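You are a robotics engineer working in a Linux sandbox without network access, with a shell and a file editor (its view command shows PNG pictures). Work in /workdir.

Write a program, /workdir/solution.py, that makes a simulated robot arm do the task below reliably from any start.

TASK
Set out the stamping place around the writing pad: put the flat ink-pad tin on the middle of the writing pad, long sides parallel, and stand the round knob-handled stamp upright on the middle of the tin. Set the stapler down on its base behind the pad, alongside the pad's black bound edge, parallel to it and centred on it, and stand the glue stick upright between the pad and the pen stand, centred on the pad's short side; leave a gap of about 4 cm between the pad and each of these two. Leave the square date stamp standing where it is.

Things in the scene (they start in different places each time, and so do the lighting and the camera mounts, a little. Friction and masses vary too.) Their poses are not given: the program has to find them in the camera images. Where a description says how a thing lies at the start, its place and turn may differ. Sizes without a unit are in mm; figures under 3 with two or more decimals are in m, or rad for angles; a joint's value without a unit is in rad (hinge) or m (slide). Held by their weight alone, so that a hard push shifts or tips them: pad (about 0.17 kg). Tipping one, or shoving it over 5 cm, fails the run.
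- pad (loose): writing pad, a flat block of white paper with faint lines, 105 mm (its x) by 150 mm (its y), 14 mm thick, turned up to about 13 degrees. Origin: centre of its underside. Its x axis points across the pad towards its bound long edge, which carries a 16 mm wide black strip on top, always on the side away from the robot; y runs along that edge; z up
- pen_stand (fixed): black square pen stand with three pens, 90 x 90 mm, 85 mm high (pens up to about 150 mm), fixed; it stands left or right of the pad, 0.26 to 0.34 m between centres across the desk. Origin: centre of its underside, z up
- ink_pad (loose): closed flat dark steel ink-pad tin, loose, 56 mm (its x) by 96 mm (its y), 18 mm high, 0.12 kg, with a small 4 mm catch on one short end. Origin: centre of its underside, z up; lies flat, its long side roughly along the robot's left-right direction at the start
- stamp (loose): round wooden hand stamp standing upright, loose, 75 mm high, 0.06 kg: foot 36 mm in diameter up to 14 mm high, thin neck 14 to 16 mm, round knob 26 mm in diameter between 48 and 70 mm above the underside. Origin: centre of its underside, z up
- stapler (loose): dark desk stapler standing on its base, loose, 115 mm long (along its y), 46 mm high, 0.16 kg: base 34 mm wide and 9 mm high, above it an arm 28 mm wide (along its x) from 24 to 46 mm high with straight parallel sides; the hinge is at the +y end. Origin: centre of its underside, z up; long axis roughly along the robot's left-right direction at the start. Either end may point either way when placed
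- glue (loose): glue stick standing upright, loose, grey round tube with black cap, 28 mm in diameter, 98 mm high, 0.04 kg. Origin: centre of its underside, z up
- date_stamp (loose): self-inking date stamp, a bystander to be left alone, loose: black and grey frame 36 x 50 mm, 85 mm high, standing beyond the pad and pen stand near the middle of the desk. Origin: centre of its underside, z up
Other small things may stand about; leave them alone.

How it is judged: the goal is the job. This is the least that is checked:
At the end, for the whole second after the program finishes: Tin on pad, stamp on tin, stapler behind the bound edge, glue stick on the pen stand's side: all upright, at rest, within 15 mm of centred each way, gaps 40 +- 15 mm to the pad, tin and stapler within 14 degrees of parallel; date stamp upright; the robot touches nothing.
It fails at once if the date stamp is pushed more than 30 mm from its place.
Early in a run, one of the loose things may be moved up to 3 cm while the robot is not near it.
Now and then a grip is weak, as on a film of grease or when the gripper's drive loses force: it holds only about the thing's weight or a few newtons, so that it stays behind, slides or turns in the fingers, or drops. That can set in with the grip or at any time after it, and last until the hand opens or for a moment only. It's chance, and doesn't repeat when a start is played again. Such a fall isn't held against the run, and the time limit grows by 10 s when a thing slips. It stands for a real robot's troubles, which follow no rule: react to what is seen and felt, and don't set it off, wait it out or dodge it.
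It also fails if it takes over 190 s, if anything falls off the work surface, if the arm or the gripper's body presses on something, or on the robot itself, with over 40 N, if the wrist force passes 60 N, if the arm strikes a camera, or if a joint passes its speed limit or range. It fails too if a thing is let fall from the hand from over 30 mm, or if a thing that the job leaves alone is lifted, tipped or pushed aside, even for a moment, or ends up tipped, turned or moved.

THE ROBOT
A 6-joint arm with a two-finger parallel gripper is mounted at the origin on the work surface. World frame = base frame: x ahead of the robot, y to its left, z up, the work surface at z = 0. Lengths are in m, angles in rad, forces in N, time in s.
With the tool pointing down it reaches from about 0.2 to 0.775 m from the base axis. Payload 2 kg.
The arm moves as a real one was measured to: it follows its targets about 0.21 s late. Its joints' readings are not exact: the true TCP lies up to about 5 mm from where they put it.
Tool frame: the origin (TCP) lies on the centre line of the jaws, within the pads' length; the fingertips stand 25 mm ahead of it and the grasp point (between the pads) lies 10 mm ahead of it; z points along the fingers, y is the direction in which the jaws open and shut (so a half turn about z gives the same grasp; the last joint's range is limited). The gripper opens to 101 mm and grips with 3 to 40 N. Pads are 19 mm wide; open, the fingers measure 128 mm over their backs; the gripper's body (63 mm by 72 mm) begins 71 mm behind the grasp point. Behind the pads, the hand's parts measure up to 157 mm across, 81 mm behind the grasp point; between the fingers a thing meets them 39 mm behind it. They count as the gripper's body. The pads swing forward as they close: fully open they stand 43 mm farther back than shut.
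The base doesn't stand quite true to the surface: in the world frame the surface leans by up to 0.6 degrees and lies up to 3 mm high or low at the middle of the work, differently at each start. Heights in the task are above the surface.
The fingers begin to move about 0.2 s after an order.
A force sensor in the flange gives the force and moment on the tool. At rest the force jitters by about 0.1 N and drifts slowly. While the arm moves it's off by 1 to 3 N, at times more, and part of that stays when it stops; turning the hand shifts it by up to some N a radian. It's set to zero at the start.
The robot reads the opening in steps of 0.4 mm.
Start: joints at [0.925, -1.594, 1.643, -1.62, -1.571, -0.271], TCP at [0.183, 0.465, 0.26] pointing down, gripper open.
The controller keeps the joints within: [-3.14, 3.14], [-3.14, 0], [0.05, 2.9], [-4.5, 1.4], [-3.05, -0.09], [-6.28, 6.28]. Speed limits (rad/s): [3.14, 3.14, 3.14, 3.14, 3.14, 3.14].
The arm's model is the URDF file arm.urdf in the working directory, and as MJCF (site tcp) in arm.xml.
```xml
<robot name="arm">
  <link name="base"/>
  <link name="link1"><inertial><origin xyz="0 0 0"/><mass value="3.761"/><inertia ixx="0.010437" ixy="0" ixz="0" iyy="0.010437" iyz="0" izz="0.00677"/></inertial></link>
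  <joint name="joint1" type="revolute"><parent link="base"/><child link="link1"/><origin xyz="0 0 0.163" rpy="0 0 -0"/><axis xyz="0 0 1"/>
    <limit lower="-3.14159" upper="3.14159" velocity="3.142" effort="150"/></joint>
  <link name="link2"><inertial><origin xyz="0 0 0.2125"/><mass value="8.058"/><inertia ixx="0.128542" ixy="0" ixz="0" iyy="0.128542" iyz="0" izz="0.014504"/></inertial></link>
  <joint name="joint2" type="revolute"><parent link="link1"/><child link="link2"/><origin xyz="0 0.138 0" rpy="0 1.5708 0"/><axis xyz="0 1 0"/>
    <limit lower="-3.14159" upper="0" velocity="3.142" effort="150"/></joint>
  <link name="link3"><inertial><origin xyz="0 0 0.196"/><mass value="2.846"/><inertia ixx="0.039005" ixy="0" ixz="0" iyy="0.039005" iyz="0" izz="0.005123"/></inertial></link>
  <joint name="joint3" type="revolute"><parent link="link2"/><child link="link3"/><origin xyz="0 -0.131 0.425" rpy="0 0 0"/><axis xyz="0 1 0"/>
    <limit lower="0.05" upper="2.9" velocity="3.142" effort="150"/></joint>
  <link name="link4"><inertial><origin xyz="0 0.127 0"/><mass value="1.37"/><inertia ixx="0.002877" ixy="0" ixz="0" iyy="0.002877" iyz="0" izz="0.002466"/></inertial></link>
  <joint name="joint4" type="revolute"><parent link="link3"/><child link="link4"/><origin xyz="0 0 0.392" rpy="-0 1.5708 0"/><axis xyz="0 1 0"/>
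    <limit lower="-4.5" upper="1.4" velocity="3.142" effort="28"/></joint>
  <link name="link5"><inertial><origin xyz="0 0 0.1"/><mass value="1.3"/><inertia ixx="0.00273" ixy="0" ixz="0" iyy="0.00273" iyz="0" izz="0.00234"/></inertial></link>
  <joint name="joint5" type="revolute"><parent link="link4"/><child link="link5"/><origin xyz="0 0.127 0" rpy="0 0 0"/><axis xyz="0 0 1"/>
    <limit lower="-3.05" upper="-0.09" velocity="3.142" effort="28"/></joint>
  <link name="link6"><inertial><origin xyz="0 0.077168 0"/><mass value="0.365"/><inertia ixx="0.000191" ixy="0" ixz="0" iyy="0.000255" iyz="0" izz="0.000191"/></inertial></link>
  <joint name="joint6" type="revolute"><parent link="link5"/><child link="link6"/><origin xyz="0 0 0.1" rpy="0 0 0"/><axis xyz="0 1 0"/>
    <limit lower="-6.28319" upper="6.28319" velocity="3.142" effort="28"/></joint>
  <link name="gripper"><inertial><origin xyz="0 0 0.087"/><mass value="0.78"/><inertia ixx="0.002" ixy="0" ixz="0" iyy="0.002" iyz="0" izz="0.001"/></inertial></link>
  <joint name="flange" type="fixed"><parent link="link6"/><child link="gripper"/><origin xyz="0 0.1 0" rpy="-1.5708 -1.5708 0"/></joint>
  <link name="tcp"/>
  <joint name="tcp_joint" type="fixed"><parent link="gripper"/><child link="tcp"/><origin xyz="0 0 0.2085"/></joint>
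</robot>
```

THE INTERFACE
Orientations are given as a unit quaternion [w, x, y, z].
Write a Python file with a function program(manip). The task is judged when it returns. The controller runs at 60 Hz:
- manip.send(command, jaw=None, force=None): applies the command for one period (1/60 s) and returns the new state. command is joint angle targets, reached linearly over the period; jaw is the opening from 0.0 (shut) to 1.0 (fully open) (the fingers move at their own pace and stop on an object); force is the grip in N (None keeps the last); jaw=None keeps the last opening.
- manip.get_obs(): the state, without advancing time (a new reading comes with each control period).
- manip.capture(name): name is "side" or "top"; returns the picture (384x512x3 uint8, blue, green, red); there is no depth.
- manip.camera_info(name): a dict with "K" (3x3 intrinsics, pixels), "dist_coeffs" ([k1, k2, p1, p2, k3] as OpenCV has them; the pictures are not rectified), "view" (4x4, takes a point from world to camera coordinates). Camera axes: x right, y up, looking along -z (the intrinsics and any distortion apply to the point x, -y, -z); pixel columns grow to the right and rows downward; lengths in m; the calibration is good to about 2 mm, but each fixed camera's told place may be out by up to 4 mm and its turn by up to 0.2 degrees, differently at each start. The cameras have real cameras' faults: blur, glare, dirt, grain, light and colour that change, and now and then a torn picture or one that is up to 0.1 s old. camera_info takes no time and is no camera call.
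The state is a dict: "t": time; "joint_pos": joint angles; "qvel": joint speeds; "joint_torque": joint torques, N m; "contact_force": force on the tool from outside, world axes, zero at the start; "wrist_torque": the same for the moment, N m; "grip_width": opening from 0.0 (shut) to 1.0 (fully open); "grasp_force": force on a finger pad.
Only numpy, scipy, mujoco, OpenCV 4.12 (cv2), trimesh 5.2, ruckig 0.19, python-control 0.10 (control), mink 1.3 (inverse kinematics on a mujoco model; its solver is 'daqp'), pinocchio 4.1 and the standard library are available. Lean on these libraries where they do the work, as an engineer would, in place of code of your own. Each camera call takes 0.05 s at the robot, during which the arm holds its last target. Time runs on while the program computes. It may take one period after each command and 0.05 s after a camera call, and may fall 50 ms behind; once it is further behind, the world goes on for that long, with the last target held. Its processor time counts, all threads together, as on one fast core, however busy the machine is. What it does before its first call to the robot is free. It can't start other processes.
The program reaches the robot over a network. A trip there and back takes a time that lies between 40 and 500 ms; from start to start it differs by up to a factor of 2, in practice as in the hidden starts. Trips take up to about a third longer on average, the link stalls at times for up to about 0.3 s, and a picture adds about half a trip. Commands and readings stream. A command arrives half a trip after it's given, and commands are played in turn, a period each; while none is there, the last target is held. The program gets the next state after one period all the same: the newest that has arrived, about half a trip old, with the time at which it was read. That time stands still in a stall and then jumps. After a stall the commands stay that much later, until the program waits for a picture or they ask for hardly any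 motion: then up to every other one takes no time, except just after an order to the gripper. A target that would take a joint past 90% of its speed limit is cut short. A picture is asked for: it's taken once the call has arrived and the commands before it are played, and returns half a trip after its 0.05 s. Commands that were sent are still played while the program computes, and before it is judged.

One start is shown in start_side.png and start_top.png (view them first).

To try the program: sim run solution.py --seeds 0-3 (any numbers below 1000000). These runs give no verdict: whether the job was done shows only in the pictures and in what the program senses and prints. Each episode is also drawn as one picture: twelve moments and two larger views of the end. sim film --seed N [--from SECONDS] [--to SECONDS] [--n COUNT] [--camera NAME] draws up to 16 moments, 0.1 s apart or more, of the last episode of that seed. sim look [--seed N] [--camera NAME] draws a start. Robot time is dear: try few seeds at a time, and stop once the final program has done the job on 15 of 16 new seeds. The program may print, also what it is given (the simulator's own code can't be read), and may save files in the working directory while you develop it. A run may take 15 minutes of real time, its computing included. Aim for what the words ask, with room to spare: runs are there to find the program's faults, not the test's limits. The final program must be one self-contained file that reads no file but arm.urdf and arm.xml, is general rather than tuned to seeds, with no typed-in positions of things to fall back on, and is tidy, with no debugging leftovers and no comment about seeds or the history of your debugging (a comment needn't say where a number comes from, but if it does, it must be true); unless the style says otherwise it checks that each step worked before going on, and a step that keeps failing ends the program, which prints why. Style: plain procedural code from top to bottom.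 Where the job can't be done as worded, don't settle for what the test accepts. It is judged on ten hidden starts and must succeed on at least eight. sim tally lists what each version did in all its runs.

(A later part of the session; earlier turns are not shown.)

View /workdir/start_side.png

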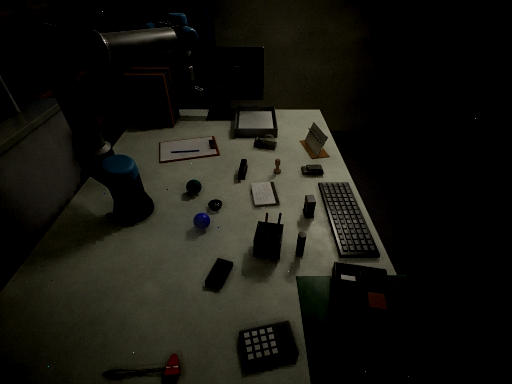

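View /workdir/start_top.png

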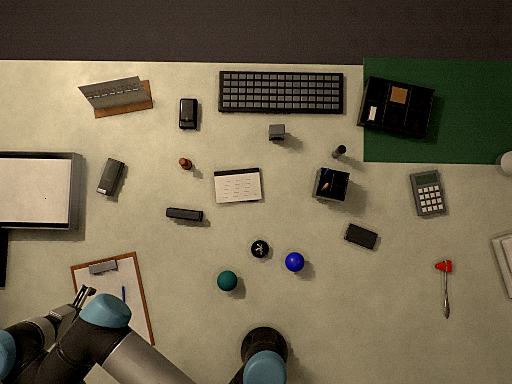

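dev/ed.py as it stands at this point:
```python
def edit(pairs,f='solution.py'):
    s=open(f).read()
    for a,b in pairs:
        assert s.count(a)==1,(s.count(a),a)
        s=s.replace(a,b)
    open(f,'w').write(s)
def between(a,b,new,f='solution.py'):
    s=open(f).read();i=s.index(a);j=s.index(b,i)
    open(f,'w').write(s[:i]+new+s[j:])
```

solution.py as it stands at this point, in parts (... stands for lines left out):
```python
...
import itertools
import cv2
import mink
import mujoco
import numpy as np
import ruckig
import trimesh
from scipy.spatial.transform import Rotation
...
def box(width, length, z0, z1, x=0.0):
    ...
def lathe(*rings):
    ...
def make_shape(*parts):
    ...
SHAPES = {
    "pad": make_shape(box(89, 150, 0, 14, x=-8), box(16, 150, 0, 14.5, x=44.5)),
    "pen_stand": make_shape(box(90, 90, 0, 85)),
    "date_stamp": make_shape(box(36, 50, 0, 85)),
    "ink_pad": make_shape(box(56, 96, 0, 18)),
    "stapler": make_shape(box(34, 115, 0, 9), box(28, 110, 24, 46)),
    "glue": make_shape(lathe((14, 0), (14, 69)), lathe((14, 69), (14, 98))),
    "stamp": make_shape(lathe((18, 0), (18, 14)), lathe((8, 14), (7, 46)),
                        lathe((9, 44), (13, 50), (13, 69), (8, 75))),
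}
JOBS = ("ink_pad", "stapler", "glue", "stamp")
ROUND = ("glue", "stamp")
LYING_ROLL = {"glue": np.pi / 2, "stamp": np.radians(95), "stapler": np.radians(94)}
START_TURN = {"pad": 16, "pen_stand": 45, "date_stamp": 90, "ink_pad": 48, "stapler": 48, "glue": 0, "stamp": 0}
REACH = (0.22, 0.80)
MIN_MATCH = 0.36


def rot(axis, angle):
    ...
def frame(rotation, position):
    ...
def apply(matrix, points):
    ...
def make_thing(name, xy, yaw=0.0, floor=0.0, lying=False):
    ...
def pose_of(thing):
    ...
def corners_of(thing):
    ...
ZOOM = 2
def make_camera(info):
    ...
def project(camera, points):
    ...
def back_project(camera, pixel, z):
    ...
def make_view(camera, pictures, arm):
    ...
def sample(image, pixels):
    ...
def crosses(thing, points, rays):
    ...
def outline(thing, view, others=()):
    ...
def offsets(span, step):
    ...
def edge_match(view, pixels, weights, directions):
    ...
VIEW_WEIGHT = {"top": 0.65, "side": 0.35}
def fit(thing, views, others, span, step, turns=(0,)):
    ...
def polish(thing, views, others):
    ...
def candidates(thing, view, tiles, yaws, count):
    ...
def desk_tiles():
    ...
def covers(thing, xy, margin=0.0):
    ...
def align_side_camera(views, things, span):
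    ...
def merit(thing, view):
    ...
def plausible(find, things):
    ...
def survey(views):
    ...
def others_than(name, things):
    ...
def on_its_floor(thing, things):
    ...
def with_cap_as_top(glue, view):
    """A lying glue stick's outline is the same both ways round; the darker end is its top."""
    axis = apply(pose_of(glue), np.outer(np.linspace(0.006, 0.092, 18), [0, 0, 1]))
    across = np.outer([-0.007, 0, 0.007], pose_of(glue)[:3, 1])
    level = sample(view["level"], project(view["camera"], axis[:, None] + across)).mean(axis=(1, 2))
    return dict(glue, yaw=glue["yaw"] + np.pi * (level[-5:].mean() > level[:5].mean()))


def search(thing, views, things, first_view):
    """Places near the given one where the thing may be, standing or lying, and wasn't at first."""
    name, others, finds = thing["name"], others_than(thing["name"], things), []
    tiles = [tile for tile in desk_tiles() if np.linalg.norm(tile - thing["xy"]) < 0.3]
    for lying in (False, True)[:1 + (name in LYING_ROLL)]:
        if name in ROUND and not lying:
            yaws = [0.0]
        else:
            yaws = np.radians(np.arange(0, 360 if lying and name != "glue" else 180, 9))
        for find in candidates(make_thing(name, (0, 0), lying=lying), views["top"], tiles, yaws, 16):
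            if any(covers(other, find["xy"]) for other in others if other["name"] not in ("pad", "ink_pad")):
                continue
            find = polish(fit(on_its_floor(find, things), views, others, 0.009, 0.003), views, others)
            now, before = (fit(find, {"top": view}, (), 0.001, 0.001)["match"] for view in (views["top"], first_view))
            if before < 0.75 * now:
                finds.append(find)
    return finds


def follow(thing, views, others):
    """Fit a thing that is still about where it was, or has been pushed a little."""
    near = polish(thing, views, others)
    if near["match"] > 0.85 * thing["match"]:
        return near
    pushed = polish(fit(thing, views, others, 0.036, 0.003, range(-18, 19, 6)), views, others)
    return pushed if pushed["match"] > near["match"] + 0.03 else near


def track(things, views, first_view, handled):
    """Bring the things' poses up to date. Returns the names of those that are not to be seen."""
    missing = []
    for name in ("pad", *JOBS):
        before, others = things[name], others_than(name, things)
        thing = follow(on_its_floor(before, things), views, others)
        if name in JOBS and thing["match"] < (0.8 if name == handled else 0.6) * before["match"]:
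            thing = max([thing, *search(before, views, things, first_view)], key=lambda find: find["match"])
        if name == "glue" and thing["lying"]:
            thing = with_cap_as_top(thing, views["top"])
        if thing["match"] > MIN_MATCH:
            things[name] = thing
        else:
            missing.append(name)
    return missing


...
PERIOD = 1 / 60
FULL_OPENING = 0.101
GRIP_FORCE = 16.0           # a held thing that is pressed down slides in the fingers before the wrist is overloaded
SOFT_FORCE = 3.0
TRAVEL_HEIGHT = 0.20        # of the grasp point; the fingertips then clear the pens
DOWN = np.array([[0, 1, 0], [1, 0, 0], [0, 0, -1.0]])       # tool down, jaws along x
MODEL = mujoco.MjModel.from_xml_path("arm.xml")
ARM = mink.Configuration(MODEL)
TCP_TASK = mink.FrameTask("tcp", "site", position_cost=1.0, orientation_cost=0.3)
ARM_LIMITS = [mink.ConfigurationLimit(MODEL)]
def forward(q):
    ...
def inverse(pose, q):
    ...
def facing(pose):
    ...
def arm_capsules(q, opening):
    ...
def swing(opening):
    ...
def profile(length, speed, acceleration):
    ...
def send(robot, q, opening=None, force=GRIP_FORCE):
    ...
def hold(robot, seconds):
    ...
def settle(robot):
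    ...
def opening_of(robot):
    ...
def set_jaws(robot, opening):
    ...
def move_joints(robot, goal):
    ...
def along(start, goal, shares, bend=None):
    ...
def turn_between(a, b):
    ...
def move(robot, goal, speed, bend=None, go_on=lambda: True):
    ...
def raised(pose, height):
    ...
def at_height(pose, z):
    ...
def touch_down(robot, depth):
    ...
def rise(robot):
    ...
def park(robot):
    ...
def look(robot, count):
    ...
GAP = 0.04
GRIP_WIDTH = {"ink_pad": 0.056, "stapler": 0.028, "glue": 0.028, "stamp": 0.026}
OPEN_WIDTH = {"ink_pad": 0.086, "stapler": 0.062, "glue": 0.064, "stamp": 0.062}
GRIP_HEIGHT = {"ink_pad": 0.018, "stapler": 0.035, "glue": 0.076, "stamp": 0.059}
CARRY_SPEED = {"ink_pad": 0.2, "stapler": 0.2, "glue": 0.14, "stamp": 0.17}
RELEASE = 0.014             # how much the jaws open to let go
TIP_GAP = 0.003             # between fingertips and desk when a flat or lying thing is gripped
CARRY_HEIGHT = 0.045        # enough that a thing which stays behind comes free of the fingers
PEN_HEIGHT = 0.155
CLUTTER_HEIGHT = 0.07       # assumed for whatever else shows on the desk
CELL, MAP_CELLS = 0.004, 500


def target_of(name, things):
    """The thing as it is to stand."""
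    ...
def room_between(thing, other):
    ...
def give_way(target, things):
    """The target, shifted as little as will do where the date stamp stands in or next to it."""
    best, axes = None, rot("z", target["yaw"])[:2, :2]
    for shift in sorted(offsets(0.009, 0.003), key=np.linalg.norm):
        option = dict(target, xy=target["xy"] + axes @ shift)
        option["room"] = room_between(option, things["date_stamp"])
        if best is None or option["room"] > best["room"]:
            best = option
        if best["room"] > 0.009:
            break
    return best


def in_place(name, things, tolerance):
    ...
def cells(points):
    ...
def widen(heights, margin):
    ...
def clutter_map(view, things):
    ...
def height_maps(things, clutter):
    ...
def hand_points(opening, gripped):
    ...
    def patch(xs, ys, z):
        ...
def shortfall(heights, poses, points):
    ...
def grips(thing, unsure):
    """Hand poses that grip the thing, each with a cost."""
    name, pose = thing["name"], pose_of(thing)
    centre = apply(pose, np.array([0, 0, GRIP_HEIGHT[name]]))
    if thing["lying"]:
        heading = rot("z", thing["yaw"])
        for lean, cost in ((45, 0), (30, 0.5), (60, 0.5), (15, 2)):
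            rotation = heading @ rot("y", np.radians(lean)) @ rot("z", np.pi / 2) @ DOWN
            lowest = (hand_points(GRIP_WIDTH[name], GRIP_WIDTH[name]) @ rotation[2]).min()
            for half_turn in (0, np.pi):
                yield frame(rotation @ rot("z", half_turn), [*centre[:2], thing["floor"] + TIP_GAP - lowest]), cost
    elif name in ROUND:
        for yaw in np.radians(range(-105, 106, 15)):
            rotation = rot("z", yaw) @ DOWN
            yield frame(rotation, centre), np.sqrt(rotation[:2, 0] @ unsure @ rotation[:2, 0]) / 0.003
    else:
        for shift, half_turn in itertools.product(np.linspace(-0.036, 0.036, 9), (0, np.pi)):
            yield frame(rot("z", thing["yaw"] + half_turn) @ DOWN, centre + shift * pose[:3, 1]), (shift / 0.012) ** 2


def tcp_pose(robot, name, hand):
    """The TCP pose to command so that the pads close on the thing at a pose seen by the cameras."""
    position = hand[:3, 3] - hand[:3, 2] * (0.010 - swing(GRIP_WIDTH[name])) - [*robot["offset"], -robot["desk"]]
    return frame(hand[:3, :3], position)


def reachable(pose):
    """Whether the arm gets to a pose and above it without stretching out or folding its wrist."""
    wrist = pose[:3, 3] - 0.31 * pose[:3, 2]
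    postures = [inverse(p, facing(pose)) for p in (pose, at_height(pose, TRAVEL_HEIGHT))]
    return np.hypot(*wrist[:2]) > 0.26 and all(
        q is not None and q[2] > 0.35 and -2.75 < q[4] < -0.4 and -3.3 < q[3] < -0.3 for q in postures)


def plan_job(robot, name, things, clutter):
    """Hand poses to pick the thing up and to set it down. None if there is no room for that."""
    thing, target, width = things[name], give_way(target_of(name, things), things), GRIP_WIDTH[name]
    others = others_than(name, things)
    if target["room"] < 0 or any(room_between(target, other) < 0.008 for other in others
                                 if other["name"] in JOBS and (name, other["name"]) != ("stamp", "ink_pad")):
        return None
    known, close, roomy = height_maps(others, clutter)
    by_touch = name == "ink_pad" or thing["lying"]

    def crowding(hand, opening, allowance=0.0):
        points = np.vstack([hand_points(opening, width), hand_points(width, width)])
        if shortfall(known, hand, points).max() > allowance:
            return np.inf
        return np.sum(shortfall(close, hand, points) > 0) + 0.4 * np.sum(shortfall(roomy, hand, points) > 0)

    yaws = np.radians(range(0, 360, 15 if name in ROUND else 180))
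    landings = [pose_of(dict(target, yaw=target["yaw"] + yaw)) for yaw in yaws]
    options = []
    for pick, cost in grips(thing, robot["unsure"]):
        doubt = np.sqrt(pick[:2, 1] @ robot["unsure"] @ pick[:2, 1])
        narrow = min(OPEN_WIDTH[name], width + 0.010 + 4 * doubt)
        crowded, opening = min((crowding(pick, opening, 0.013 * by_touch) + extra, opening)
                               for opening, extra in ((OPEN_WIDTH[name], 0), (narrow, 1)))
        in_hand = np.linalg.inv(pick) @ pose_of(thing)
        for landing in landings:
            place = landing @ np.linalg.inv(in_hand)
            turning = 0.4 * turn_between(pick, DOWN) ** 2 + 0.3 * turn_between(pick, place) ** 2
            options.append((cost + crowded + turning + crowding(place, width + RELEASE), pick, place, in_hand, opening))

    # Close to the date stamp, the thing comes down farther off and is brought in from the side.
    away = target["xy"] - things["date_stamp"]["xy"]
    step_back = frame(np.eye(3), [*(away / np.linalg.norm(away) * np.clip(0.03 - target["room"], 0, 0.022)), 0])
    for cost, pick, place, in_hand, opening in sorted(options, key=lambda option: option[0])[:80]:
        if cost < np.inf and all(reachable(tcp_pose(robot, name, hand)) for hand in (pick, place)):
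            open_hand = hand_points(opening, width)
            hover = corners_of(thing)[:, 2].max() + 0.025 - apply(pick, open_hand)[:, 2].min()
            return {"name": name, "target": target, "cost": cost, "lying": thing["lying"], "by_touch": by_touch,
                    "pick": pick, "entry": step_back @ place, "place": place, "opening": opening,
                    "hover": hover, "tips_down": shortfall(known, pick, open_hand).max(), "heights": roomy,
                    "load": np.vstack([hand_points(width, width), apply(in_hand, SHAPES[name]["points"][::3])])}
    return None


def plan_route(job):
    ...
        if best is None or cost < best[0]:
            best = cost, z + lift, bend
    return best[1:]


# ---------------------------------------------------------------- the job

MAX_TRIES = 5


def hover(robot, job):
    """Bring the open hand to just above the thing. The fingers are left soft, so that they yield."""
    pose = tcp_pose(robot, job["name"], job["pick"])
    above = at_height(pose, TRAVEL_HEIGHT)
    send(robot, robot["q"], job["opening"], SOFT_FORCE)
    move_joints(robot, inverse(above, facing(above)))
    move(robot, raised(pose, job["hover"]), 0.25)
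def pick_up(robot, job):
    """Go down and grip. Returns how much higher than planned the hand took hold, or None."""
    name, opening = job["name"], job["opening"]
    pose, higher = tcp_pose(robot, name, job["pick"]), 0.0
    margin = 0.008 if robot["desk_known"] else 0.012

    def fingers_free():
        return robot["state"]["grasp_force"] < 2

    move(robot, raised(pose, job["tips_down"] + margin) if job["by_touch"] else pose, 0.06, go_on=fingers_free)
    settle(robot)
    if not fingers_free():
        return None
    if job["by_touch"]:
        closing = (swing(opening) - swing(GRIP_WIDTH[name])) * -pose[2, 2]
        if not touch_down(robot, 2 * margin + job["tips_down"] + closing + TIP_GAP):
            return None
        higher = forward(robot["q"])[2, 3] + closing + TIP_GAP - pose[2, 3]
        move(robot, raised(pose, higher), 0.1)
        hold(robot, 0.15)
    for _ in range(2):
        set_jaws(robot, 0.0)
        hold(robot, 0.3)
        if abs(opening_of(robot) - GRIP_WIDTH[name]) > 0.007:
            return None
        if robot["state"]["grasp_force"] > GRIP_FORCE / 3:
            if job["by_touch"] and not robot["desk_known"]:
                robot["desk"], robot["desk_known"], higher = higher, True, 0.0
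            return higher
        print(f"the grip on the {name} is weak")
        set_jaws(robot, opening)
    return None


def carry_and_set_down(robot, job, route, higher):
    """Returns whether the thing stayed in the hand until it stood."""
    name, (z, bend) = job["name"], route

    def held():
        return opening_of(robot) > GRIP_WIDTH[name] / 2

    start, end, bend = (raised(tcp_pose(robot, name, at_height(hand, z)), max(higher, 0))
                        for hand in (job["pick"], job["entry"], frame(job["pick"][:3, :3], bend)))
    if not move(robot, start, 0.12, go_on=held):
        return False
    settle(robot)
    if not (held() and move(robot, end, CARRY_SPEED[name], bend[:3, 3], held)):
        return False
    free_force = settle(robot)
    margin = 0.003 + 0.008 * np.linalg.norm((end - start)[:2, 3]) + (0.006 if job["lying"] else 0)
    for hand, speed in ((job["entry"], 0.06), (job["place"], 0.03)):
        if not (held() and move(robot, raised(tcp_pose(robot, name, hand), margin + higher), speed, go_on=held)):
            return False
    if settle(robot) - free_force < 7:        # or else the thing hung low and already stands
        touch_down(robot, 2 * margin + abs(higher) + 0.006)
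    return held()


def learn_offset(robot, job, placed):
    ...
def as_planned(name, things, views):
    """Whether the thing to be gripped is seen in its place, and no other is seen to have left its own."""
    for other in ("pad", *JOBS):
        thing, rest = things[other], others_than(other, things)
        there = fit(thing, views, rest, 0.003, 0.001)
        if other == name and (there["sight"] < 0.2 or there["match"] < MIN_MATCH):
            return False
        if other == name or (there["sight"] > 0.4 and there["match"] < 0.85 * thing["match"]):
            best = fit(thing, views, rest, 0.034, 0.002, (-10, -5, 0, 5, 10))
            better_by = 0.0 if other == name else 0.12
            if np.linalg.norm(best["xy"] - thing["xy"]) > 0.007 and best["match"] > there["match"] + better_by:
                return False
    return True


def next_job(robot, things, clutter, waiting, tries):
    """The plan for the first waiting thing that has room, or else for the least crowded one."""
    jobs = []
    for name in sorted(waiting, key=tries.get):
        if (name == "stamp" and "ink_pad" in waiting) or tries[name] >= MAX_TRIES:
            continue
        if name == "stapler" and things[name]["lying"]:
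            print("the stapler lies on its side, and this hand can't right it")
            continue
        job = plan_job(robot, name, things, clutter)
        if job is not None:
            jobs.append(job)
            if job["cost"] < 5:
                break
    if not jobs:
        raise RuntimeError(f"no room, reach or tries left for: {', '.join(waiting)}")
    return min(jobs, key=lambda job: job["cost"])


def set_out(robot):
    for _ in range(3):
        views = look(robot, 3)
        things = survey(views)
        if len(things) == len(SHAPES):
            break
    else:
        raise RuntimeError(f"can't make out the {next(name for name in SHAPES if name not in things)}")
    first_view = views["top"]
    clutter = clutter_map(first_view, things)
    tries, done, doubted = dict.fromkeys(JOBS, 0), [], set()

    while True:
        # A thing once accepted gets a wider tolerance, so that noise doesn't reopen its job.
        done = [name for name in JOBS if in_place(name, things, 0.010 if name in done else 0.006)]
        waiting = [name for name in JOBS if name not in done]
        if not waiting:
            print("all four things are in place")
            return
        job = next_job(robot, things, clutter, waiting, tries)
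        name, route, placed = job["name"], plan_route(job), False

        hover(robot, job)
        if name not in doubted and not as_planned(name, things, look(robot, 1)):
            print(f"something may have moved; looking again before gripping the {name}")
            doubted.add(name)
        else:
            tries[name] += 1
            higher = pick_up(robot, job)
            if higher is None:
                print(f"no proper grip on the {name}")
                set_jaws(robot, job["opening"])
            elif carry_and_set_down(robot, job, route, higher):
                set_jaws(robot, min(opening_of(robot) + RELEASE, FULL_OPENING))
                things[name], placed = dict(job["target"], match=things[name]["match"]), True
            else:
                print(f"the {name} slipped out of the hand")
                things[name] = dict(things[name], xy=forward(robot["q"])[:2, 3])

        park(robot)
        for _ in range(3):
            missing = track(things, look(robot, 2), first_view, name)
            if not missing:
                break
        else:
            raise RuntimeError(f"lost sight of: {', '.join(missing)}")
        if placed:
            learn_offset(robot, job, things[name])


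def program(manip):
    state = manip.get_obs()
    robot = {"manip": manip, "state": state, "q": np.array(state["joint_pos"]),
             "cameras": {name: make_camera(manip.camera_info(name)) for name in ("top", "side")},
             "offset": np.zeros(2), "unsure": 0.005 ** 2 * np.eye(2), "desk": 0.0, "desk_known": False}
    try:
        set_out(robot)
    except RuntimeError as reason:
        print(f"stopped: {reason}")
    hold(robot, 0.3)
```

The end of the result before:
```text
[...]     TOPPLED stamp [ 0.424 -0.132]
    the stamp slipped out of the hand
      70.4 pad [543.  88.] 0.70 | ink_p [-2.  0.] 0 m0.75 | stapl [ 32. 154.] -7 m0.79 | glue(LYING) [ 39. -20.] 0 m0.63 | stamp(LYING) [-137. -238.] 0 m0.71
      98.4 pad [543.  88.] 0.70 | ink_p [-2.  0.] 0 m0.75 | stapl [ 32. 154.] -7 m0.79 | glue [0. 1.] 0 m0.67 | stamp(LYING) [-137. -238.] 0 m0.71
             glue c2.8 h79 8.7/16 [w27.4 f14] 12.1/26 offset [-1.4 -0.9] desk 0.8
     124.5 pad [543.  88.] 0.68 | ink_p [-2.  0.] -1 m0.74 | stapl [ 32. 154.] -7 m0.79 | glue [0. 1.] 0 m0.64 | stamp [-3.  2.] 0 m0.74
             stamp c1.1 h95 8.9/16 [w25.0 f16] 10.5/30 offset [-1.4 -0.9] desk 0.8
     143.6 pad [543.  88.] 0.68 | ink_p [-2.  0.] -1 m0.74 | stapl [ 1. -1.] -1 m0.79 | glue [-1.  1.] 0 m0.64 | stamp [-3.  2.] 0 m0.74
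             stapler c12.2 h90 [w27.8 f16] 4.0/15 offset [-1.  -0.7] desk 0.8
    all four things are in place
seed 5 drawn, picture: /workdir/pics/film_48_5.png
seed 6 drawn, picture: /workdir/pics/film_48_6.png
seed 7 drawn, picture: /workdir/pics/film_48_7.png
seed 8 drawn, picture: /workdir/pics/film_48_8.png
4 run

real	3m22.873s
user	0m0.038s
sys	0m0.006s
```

```bash
cd /workdir; cat > dev/last.py <<'E'
import sys,pickle;sys.path.insert(0,'.')
from solution import *
out=[]
for i in sys.argv[1:]:
    L=pickle.load(open(f'data/run_{i}.pkl','rb'));n,th=L['things'][-1];row=[]
    for k,c in enumerate(('top','side')):
        cam=make_camera(L['info'][c]);v=make_view(cam,[cv2.imdecode(x,1) for x in L['looks'][n-2+k][1]],[])
        u=np.rint(project(cam,np.array([*(th['pad']['xy']*.65+.35*th['pen_stand']['xy']),.03])+[.02,0,0])).astype(int);w=(170,85)[k]
        im=np.exp(v['level'])[u[1]-100:u[1]+100,u[0]-w:u[0]+w];im=(255*np.clip((im-im.min())/(np.percentile(im,97)-im.min()),0,1)**.65).astype('uint8')
        row.append(cv2.resize(im,None,fx=1.5,fy=1.5,interpolation=cv2.INTER_CUBIC))
    r=np.hstack(row);cv2.putText(r,i,(2,16),0,.6,(255,0,0),2);out.append(r)
if len(out)%2:out.append(out[0]*0)
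cv2.imwrite('/tmp/e.png',np.vstack([np.hstack(out[i:i+2]) for i in range(0,len(out),2)]))
E
python dev/last.py 65908 58669 97171 1695
```

View /tmp/e.png

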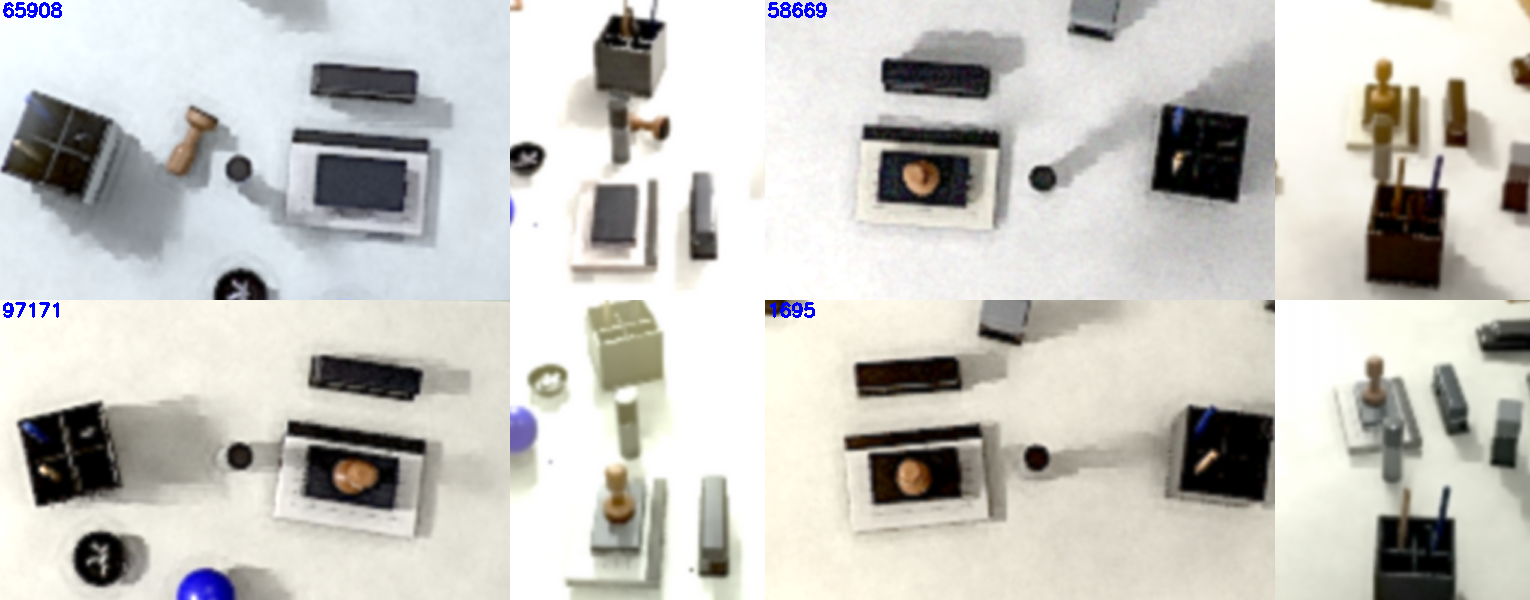

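```bash
cd /workdir; python - <<'E'
import sys;sys.path.insert(0,'dev')
from ed import *
between('def search(','def follow(','''def without(view, things):
    """The view with the edges of these things wiped out."""
    keep = np.ones_like(view["free"])
    for thing in things:
        for pixel in np.rint(project(view["camera"], outline(thing, view, things)[0])).astype(int):
            cv2.circle(keep, pixel, 2, 0, -1)
    return dict(view, edges=view["edges"] * keep[..., None], free=view["free"] * keep)


def search(thing, views, things, first_view, radius):
    """Places around the given one where the thing may be, standing or lying, and nothing was at first."""
    name, others, finds = thing["name"], others_than(thing["name"], things), []
    views = {key: without(view, others) for key, view in views.items()}
    tiles = [tile for tile in desk_tiles() if np.linalg.norm(tile - thing["xy"]) < radius]
    for lying in (False, True) if name in LYING_ROLL else (False,):
        if name in ROUND and not lying:
            yaws = [0.0]
        else:
            yaws = np.radians(np.arange(0, 360 if lying and name != "glue" else 180, 9))
        for find in candidates(make_thing(name, (0, 0), lying=lying), views["top"], tiles, yaws, 16):
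            if any(covers(other, find["xy"]) for other in others if other["name"] not in ("pad", "ink_pad")):
                continue
            find = polish(fit(on_its_floor(find, things), views, others, 0.009, 0.003), views, others)
            now, before = (fit(find, {"top": view}, (), 0.001, 0.001)["match"] for view in (views["top"], first_view))
            if before < 0.75 * now and find["sight"] > 0.55:
                finds.append(find)
    return finds


''')
between('def track(','# ------','''def track(things, views, first_view, radius):
    """Bring the things' poses up to date. Returns the names of those that are not to be seen."""
    missing = []
    for name in MOVABLE:
        before, others = things[name], others_than(name, things)
        thing = follow(on_its_floor(before, things), views, others)
        if name in JOBS and thing["match"] < 0.8 * before["match"]:
            finds = search(before, views, things, first_view, radius)
            thing = max([thing, *finds], key=lambda find: find["match"] + 0.05 * (find is thing))
        if name == "glue" and thing["lying"]:
            thing = with_cap_as_top(thing, views["top"])
        if thing["match"] > MIN_MATCH:
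            things[name] = thing
        elif name != "date_stamp":
            missing.append(name)
    return missing


''')
between('def reachable(','def plan_job(','''def reachable(pose, heights):
    """Whether the arm gets to a pose and above it, well within its range and with its wrist clear."""
    postures = [inverse(p, facing(pose)) for p in (pose, at_height(pose, TRAVEL_HEIGHT))]
    if not all(q is not None and 0.3 < q[2] < 2.6 and -3.3 < q[3] < -0.3 and -2.75 < q[4] < -0.4 for q in postures):
        return False
    wrist = np.vstack([np.linspace(a, b, 8) - [0, 0, radius] for a, b, radius in arm_capsules(postures[0], 0)[3:6]])
    return np.hypot(*wrist[:, :2].T).min() > 0.2 and shortfall(widen(heights, 0.06), np.eye(4), wrist).max() < 0


def free_spot(name, things, clutter):
    """The thing as it would be, standing or lying as now, on an open part of the desk nearby."""
    thing = things[name]
    taken = height_maps([*things.values(), *(target_of(job, things) for job in JOBS)], clutter)[2]
    room = cv2.distanceTransform((taken == 0).astype(np.uint8), cv2.DIST_L2, 5) * CELL
    spots = offsets(0.66, 0.02)
    spots = spots[(spots[:, 0] > 0.3) & (np.abs(np.linalg.norm(spots, axis=1) - 0.54) < 0.11)]
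    worth = np.minimum(room[tuple(cells(spots).T[::-1])], 0.08) - 0.06 * np.linalg.norm(spots - thing["xy"], axis=1)
    xy = spots[np.argmax(worth)]
    yaw = np.arctan2(xy[1], xy[0]) + np.pi / 2 if thing["lying"] else thing["yaw"]
    return make_thing(name, xy, yaw, lying=thing["lying"])


''')
edit([
('ROUND = ("glue", "stamp")','MOVABLE = ("pad", "date_stamp", *JOBS)\nROUND = ("glue", "stamp")'),
('for other in ("pad", *JOBS):','for other in MOVABLE:'),
('((45, 0), (30, 0.5), (60, 0.5), (15, 2))','((45, 0), (30, 0.5), (60, 0.5), (15, 1), (0, 1), (-25, 1))'),
('''def plan_job(robot, name, things, clutter):
    """Hand poses to pick the thing up and to set it down. None if there is no room for that."""
    thing, target, width = things[name], give_way(target_of(name, things), things), GRIP_WIDTH[name]
    others = others_than(name, things)
    if target["room"] < 0 or any(room_between(target, other) < 0.008 for other in others
                                 if other["name"] in JOBS and (name, other["name"]) != ("stamp", "ink_pad")):
        return None
''','''def plan_job(robot, target, things, clutter):
    """Hand poses to pick a thing up and to set it down at a target. None if there is no room for that."""
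    name = target["name"]
    thing, width, others = things[name], GRIP_WIDTH[name], others_than(name, things)
    room = room_between(target, things["date_stamp"])
    if room < 0 or any(room_between(target, other) < 0.008 for other in others
                       if other["name"] in JOBS and (name, other["name"]) != ("stamp", "ink_pad")):
        return None
'''),
('15 if name in ROUND else 180))','15 if name in ROUND and not target["lying"] else 180))'),
('''            place = landing @ np.linalg.inv(in_hand)
''','''            place = landing @ np.linalg.inv(in_hand)
            if -place[2, 2] < np.cos(MAX_TILT):
                continue
'''),
('np.clip(0.03 - target["room"], 0, 0.022)','np.clip(0.03 - room, 0, 0.022)'),
('reachable(tcp_pose(robot, name, hand))','reachable(tcp_pose(robot, name, hand), close)'),
('''    best, axes = None, rot("z", target["yaw"])[:2, :2]''','''    best, most, axes = None, -np.inf, rot("z", target["yaw"])[:2, :2]'''),
('''        option["room"] = room_between(option, things["date_stamp"])
        if best is None or option["room"] > best["room"]:
            best = option
        if best["room"] > 0.009:''','''        room = room_between(option, things["date_stamp"])
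        if room > most:
            best, most = option, room
        if most > 0.009:'''),
('PEN_HEIGHT = 0.155','MAX_TILT = np.radians(62)   # of the hand, when it stands a lying thing up\nPEN_HEIGHT = 0.155'),
('margin = 0.008 if robot["desk_known"] else 0.012','margin = 0.010 if robot["desk_known"] else 0.012'),
('margin = 0.003 + 0.008 * np.linalg','margin = 0.003 + 0.011 * np.linalg'),
('MAX_TRIES = 5\n','MAX_TRIES = 5\nLAST_START = 170            # a job begun later would not be finished in time\nTIME_PER_SLIP = 10\n'),
])
between('def next_job(','def program(','''def next_job(robot, things, clutter, waiting, tries):
    """Plan for the first waiting thing that has room, or the least crowded, or else make room."""
    names = [name for name in waiting if tries[name] < MAX_TRIES and not (name == "stamp" and "ink_pad" in waiting)]
    if things["stapler"]["lying"] and "stapler" in names:
        print("the stapler lies on its side, and this hand can't right it")
        names.remove("stapler")
    names.sort(key=lambda name: (not things[name]["lying"], tries[name]))
    targets = {name: give_way(target_of(name, things), things) for name in names}
    jobs = []
    for name in names:
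        job = plan_job(robot, targets[name], things, clutter)
        if job is not None:
            jobs.append(job)
            if job["cost"] < 5 or job["lying"]:
                return job
    if jobs:
        return min(jobs, key=lambda job: job["cost"])

    for name in names:
        movers = [name] if things[name]["lying"] else []
        for other in ("stamp", "glue", "stapler"):
            rest = {key: thing for key, thing in things.items() if key != other}
            if other != name and any(plan_job(robot, target, rest, clutter)
                                     for target in (targets[name], free_spot(name, things, clutter))):
                movers.append(other)
        for mover in movers:
            job = plan_job(robot, free_spot(mover, things, clutter), things, clutter)
            if job is not None and tries[mover] < MAX_TRIES:
                print(f"setting the {mover} aside to get at the {name}")
                return job
    raise RuntimeError(f"no room, reach or tries left for: {', '.join(waiting)}")


def set_out(robot):
    for _ in range(3):
        views = look(robot, 3)
        things = survey(views)
        if len(things) == len(SHAPES):
            break
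    else:
        raise RuntimeError(f"can't make out the {next(name for name in SHAPES if name not in things)}")
    first_view = views["top"]
    clutter = clutter_map(first_view, things)
    tries, done, doubted, last_start = dict.fromkeys(JOBS, 0), [], set(), LAST_START

    while True:
        # A thing once accepted gets a wider tolerance, so that noise doesn't reopen its job.
        done = [name for name in JOBS if in_place(name, things, 0.010 if name in done else 0.006)]
        waiting = [name for name in JOBS if name not in done]
        if not waiting:
            break
        if robot["state"]["t"] > last_start:
            raise RuntimeError(f"no time left for: {', '.join(waiting)}")
        job = next_job(robot, things, clutter, waiting, tries)
        name, route, placed = job["name"], plan_route(job), False

        hover(robot, job)
        if name not in doubted and not as_planned(name, things, look(robot, 1)):
            print(f"something may have moved; looking again before gripping the {name}")
            doubted.add(name)
        else:
            doubted.discard(name)
            tries[name] += 1
            higher = pick_up(robot, job)
            if higher is None:
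                print(f"no proper grip on the {name}")
                set_jaws(robot, job["opening"])
            elif carry_and_set_down(robot, job, route, higher):
                set_jaws(robot, min(opening_of(robot) + RELEASE, FULL_OPENING))
                things[name], placed = dict(job["target"], match=things[name]["match"]), True
            else:
                print(f"the {name} slipped out of the hand")
                things[name] = dict(things[name], xy=forward(robot["q"])[:2, 3])
                last_start += TIME_PER_SLIP

        park(robot)
        for radius in (0.3, 1.5, 1.5):
            missing = track(things, look(robot, 2), first_view, radius)
            if not missing:
                break
        else:
            raise RuntimeError(f"lost sight of: {', '.join(missing)}")
        if placed:
            learn_offset(robot, job, things[name])

    print("all four things are in place")
    target = target_of("stapler", things)
    yielded = np.linalg.norm(give_way(target, things)["xy"] - target["xy"])
    if yielded > 0:
        print(f"the stapler was aimed {1000 * yielded:.0f} mm off its place to keep clear of the date stamp")


''')
edit([('''        movers = [name] if things[name]["lying"] else []
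''','''        movers = [name] if things[name]["lying"] else []
        goals = [targets[name], *(free_spot(mover, things, clutter) for mover in movers)]
'''),('''any(plan_job(robot, target, rest, clutter)
                                     for target in (targets[name], free_spot(name, things, clutter))):''','''any(plan_job(robot, goal, rest, clutter) for goal in goals):''')])
E
cat > dev/ts.py <<'E'
import sys,pickle,glob,time;sys.path.insert(0,'.')
from solution import *
def V(L,n): return {c:make_view(make_camera(L['info'][c]),[cv2.imdecode(x,1) for x in L['looks'][n-2+k][1]],arm_capsules(L['looks'][n-2+k][2],.05)) for k,c in enumerate(('top','side'))}
def run(f):
    L=pickle.load(open(f,'rb'));V0=V(L,2);align_side_camera(V0,list(L['things'][0][1].values()),7);s=''
    for j,(n,th) in enumerate(L['things']):
        if not(j==len(L['things'])-1 or any(t['lying'] for t in th.values())): continue
        v=V(L,n);v['side']['camera']['shift']=V0['side']['camera']['shift'];s+='\n'+f[9:-4]+' %d'%j
        for name in JOBS:
            if j<len(L['things'])-1 and not th[name]['lying']:continue
            t0=time.process_time();F=search(th[name],v,th,V0['top'],.3);t=th[name]
            same=lambda x:x['lying']==t['lying'] and np.linalg.norm(x['xy']-t['xy'])<.006 and (not t['lying'] or name=='glue' or np.cos(x['yaw']-t['yaw'])>.9)
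            s+=' | %s%s %.2f found %.2f false %.2f %.1fs'%(name[:5],'L'*t['lying'],t['match'],max([x['match'] for x in F if same(x)]+[0]),max([x['match'] for x in F if not same(x)]+[0]),time.process_time()-t0)
    return s
if __name__=='__main__':
    import multiprocessing as mp
    print(*mp.Pool(4).map(run,sorted(glob.glob('data/run_*'))))
    L=pickle.load(open('data/run_65908.pkl','rb'));th=L['things'][-1][1];cl=clutter_map(V(L,2)['top'],L['things'][0][1])
    robot={"offset": np.zeros(2), "unsure": 0.002 ** 2 * np.eye(2), "desk": 0.0};tr=dict.fromkeys(JOBS,0)
    for i in range(5):
        w=[n for n in JOBS if not in_place(n,th,.01)]
        if not w:break
        t0=time.process_time();j=next_job(robot,th,cl,w,tr);th[j['name']]=j['target'];tr[j['name']]+=1;print(j['name'],j['target'],j['cost'],time.process_time()-t0)
E
OMP_NUM_THREADS=1 OPENBLAS_NUM_THREADS=1 python dev/ts.py
```

```text

1695 3 | glueL 0.53 found 0.54 false 0.42 0.9s
1695 4 | glueL 0.63 found 0.53 false 0.42 0.8s | stampL 0.71 found 0.71 false 0.37 1.6s
1695 5 | stampL 0.71 found 0.71 false 0.34 1.7s
1695 7 | ink_p 0.74 found 0.00 false 0.66 0.7s | stapl 0.79 found 0.79 false 0.50 2.1s | glue 0.64 found 0.68 false 0.35 1.0s | stamp 0.74 found 0.76 false 0.40 1.8s 
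23820 5 | ink_p 0.59 found 0.00 false 0.41 0.7s | stapl 0.64 found 0.64 false 0.45 2.0s | glue 0.68 found 0.77 false 0.51 0.9s | stamp 0.77 found 0.78 false 0.33 1.7s 
26765 4 | ink_p 0.78 found 0.00 false 0.66 0.8s | stapl 0.79 found 0.79 false 0.56 2.1s | glue 0.81 found 0.81 false 0.60 0.9s | stamp 0.69 found 0.69 false 0.38 1.7s 
28527 4 | ink_p 0.82 found 0.00 false 0.55 0.8s | stapl 0.72 found 0.71 false 0.43 2.0s | glue 0.81 found 0.84 false 0.33 0.9s | stamp 0.60 found 0.62 false 0.28 1.7s 
44429 6 | ink_p 0.62 found 0.00 false 0.43 0.6s | stapl 0.74 found 0.75 false 0.48 2.2s | glue 0.62 found 0.64 false 0.35 1.0s | stamp 0.53 found 0.52 false 0.22 1.7s 
58669 3 | glueL 0.71 found 0.71 false 0.52 0.7s
58669 4 | glueL 0.74 found 0.72 false 0.56 0.7s | stampL 0.61 found 0.63 false 0.35 1.6s
58669 5 | stampL 0.60 found 0.63 false 0.35 1.7s
58669 7 | ink_p 0.78 found 0.00 false 0.59 0.8s | stapl 0.77 found 0.77 false 0.49 2.3s | glue 0.78 found 0.83 false 0.38 1.0s | stamp 0.71 found 0.72 false 0.35 1.6s 
65908 4 | glueL 0.64 found 0.64 false 0.37 0.7s
65908 5 | glueL 0.67 found 0.66 false 0.37 0.7s | stampL 0.61 found 0.61 false 0.33 1.6s
65908 6 | ink_p 0.85 found 0.85 false 0.45 0.8s | stapl 0.75 found 0.75 false 0.48 2.6s | glue 0.79 found 0.81 false 0.37 1.0s | stampL 0.61 found 0.62 false 0.40 1.7s 
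91123 4 | ink_p 0.74 found 0.00 false 0.72 0.7s | stapl 0.71 found 0.72 false 0.49 2.4s | glue 0.73 found 0.81 false 0.53 0.9s | stamp 0.71 found 0.72 false 0.37 1.6s 
97171 4 | glueL 0.67 found 0.67 false 0.36 0.9s
97171 5 | glueL 0.68 found 0.67 false 0.37 0.9s | stampL 0.55 found 0.58 false 0.35 1.6s
97171 6 | stampL 0.56 found 0.58 false 0.35 1.5s
97171 7 | ink_p 0.80 found 0.00 false 0.60 0.7s | stapl 0.77 found 0.77 false 0.49 2.3s | glue 0.75 found 0.76 false 0.44 0.9s | stamp 0.73 found 0.73 false 0.32 1.6s
setting the stamp aside to get at the stamp
stamp {'name': 'stamp', 'xy': array([0.62, 0.14]), 'yaw': np.float64(1.7928782287003768), 'floor': 0.0, 'lying': True, 'match': 0.0} 5.619815227175735 0.6397620039999999
stamp {'name': 'stamp', 'xy': array([ 0.4448693 , -0.10969742]), 'yaw': np.float64(-0.09599310885968812), 'floor': 0.032, 'lying': False, 'match': 0.0} 3.490916160554174 0.062315665999999936
```

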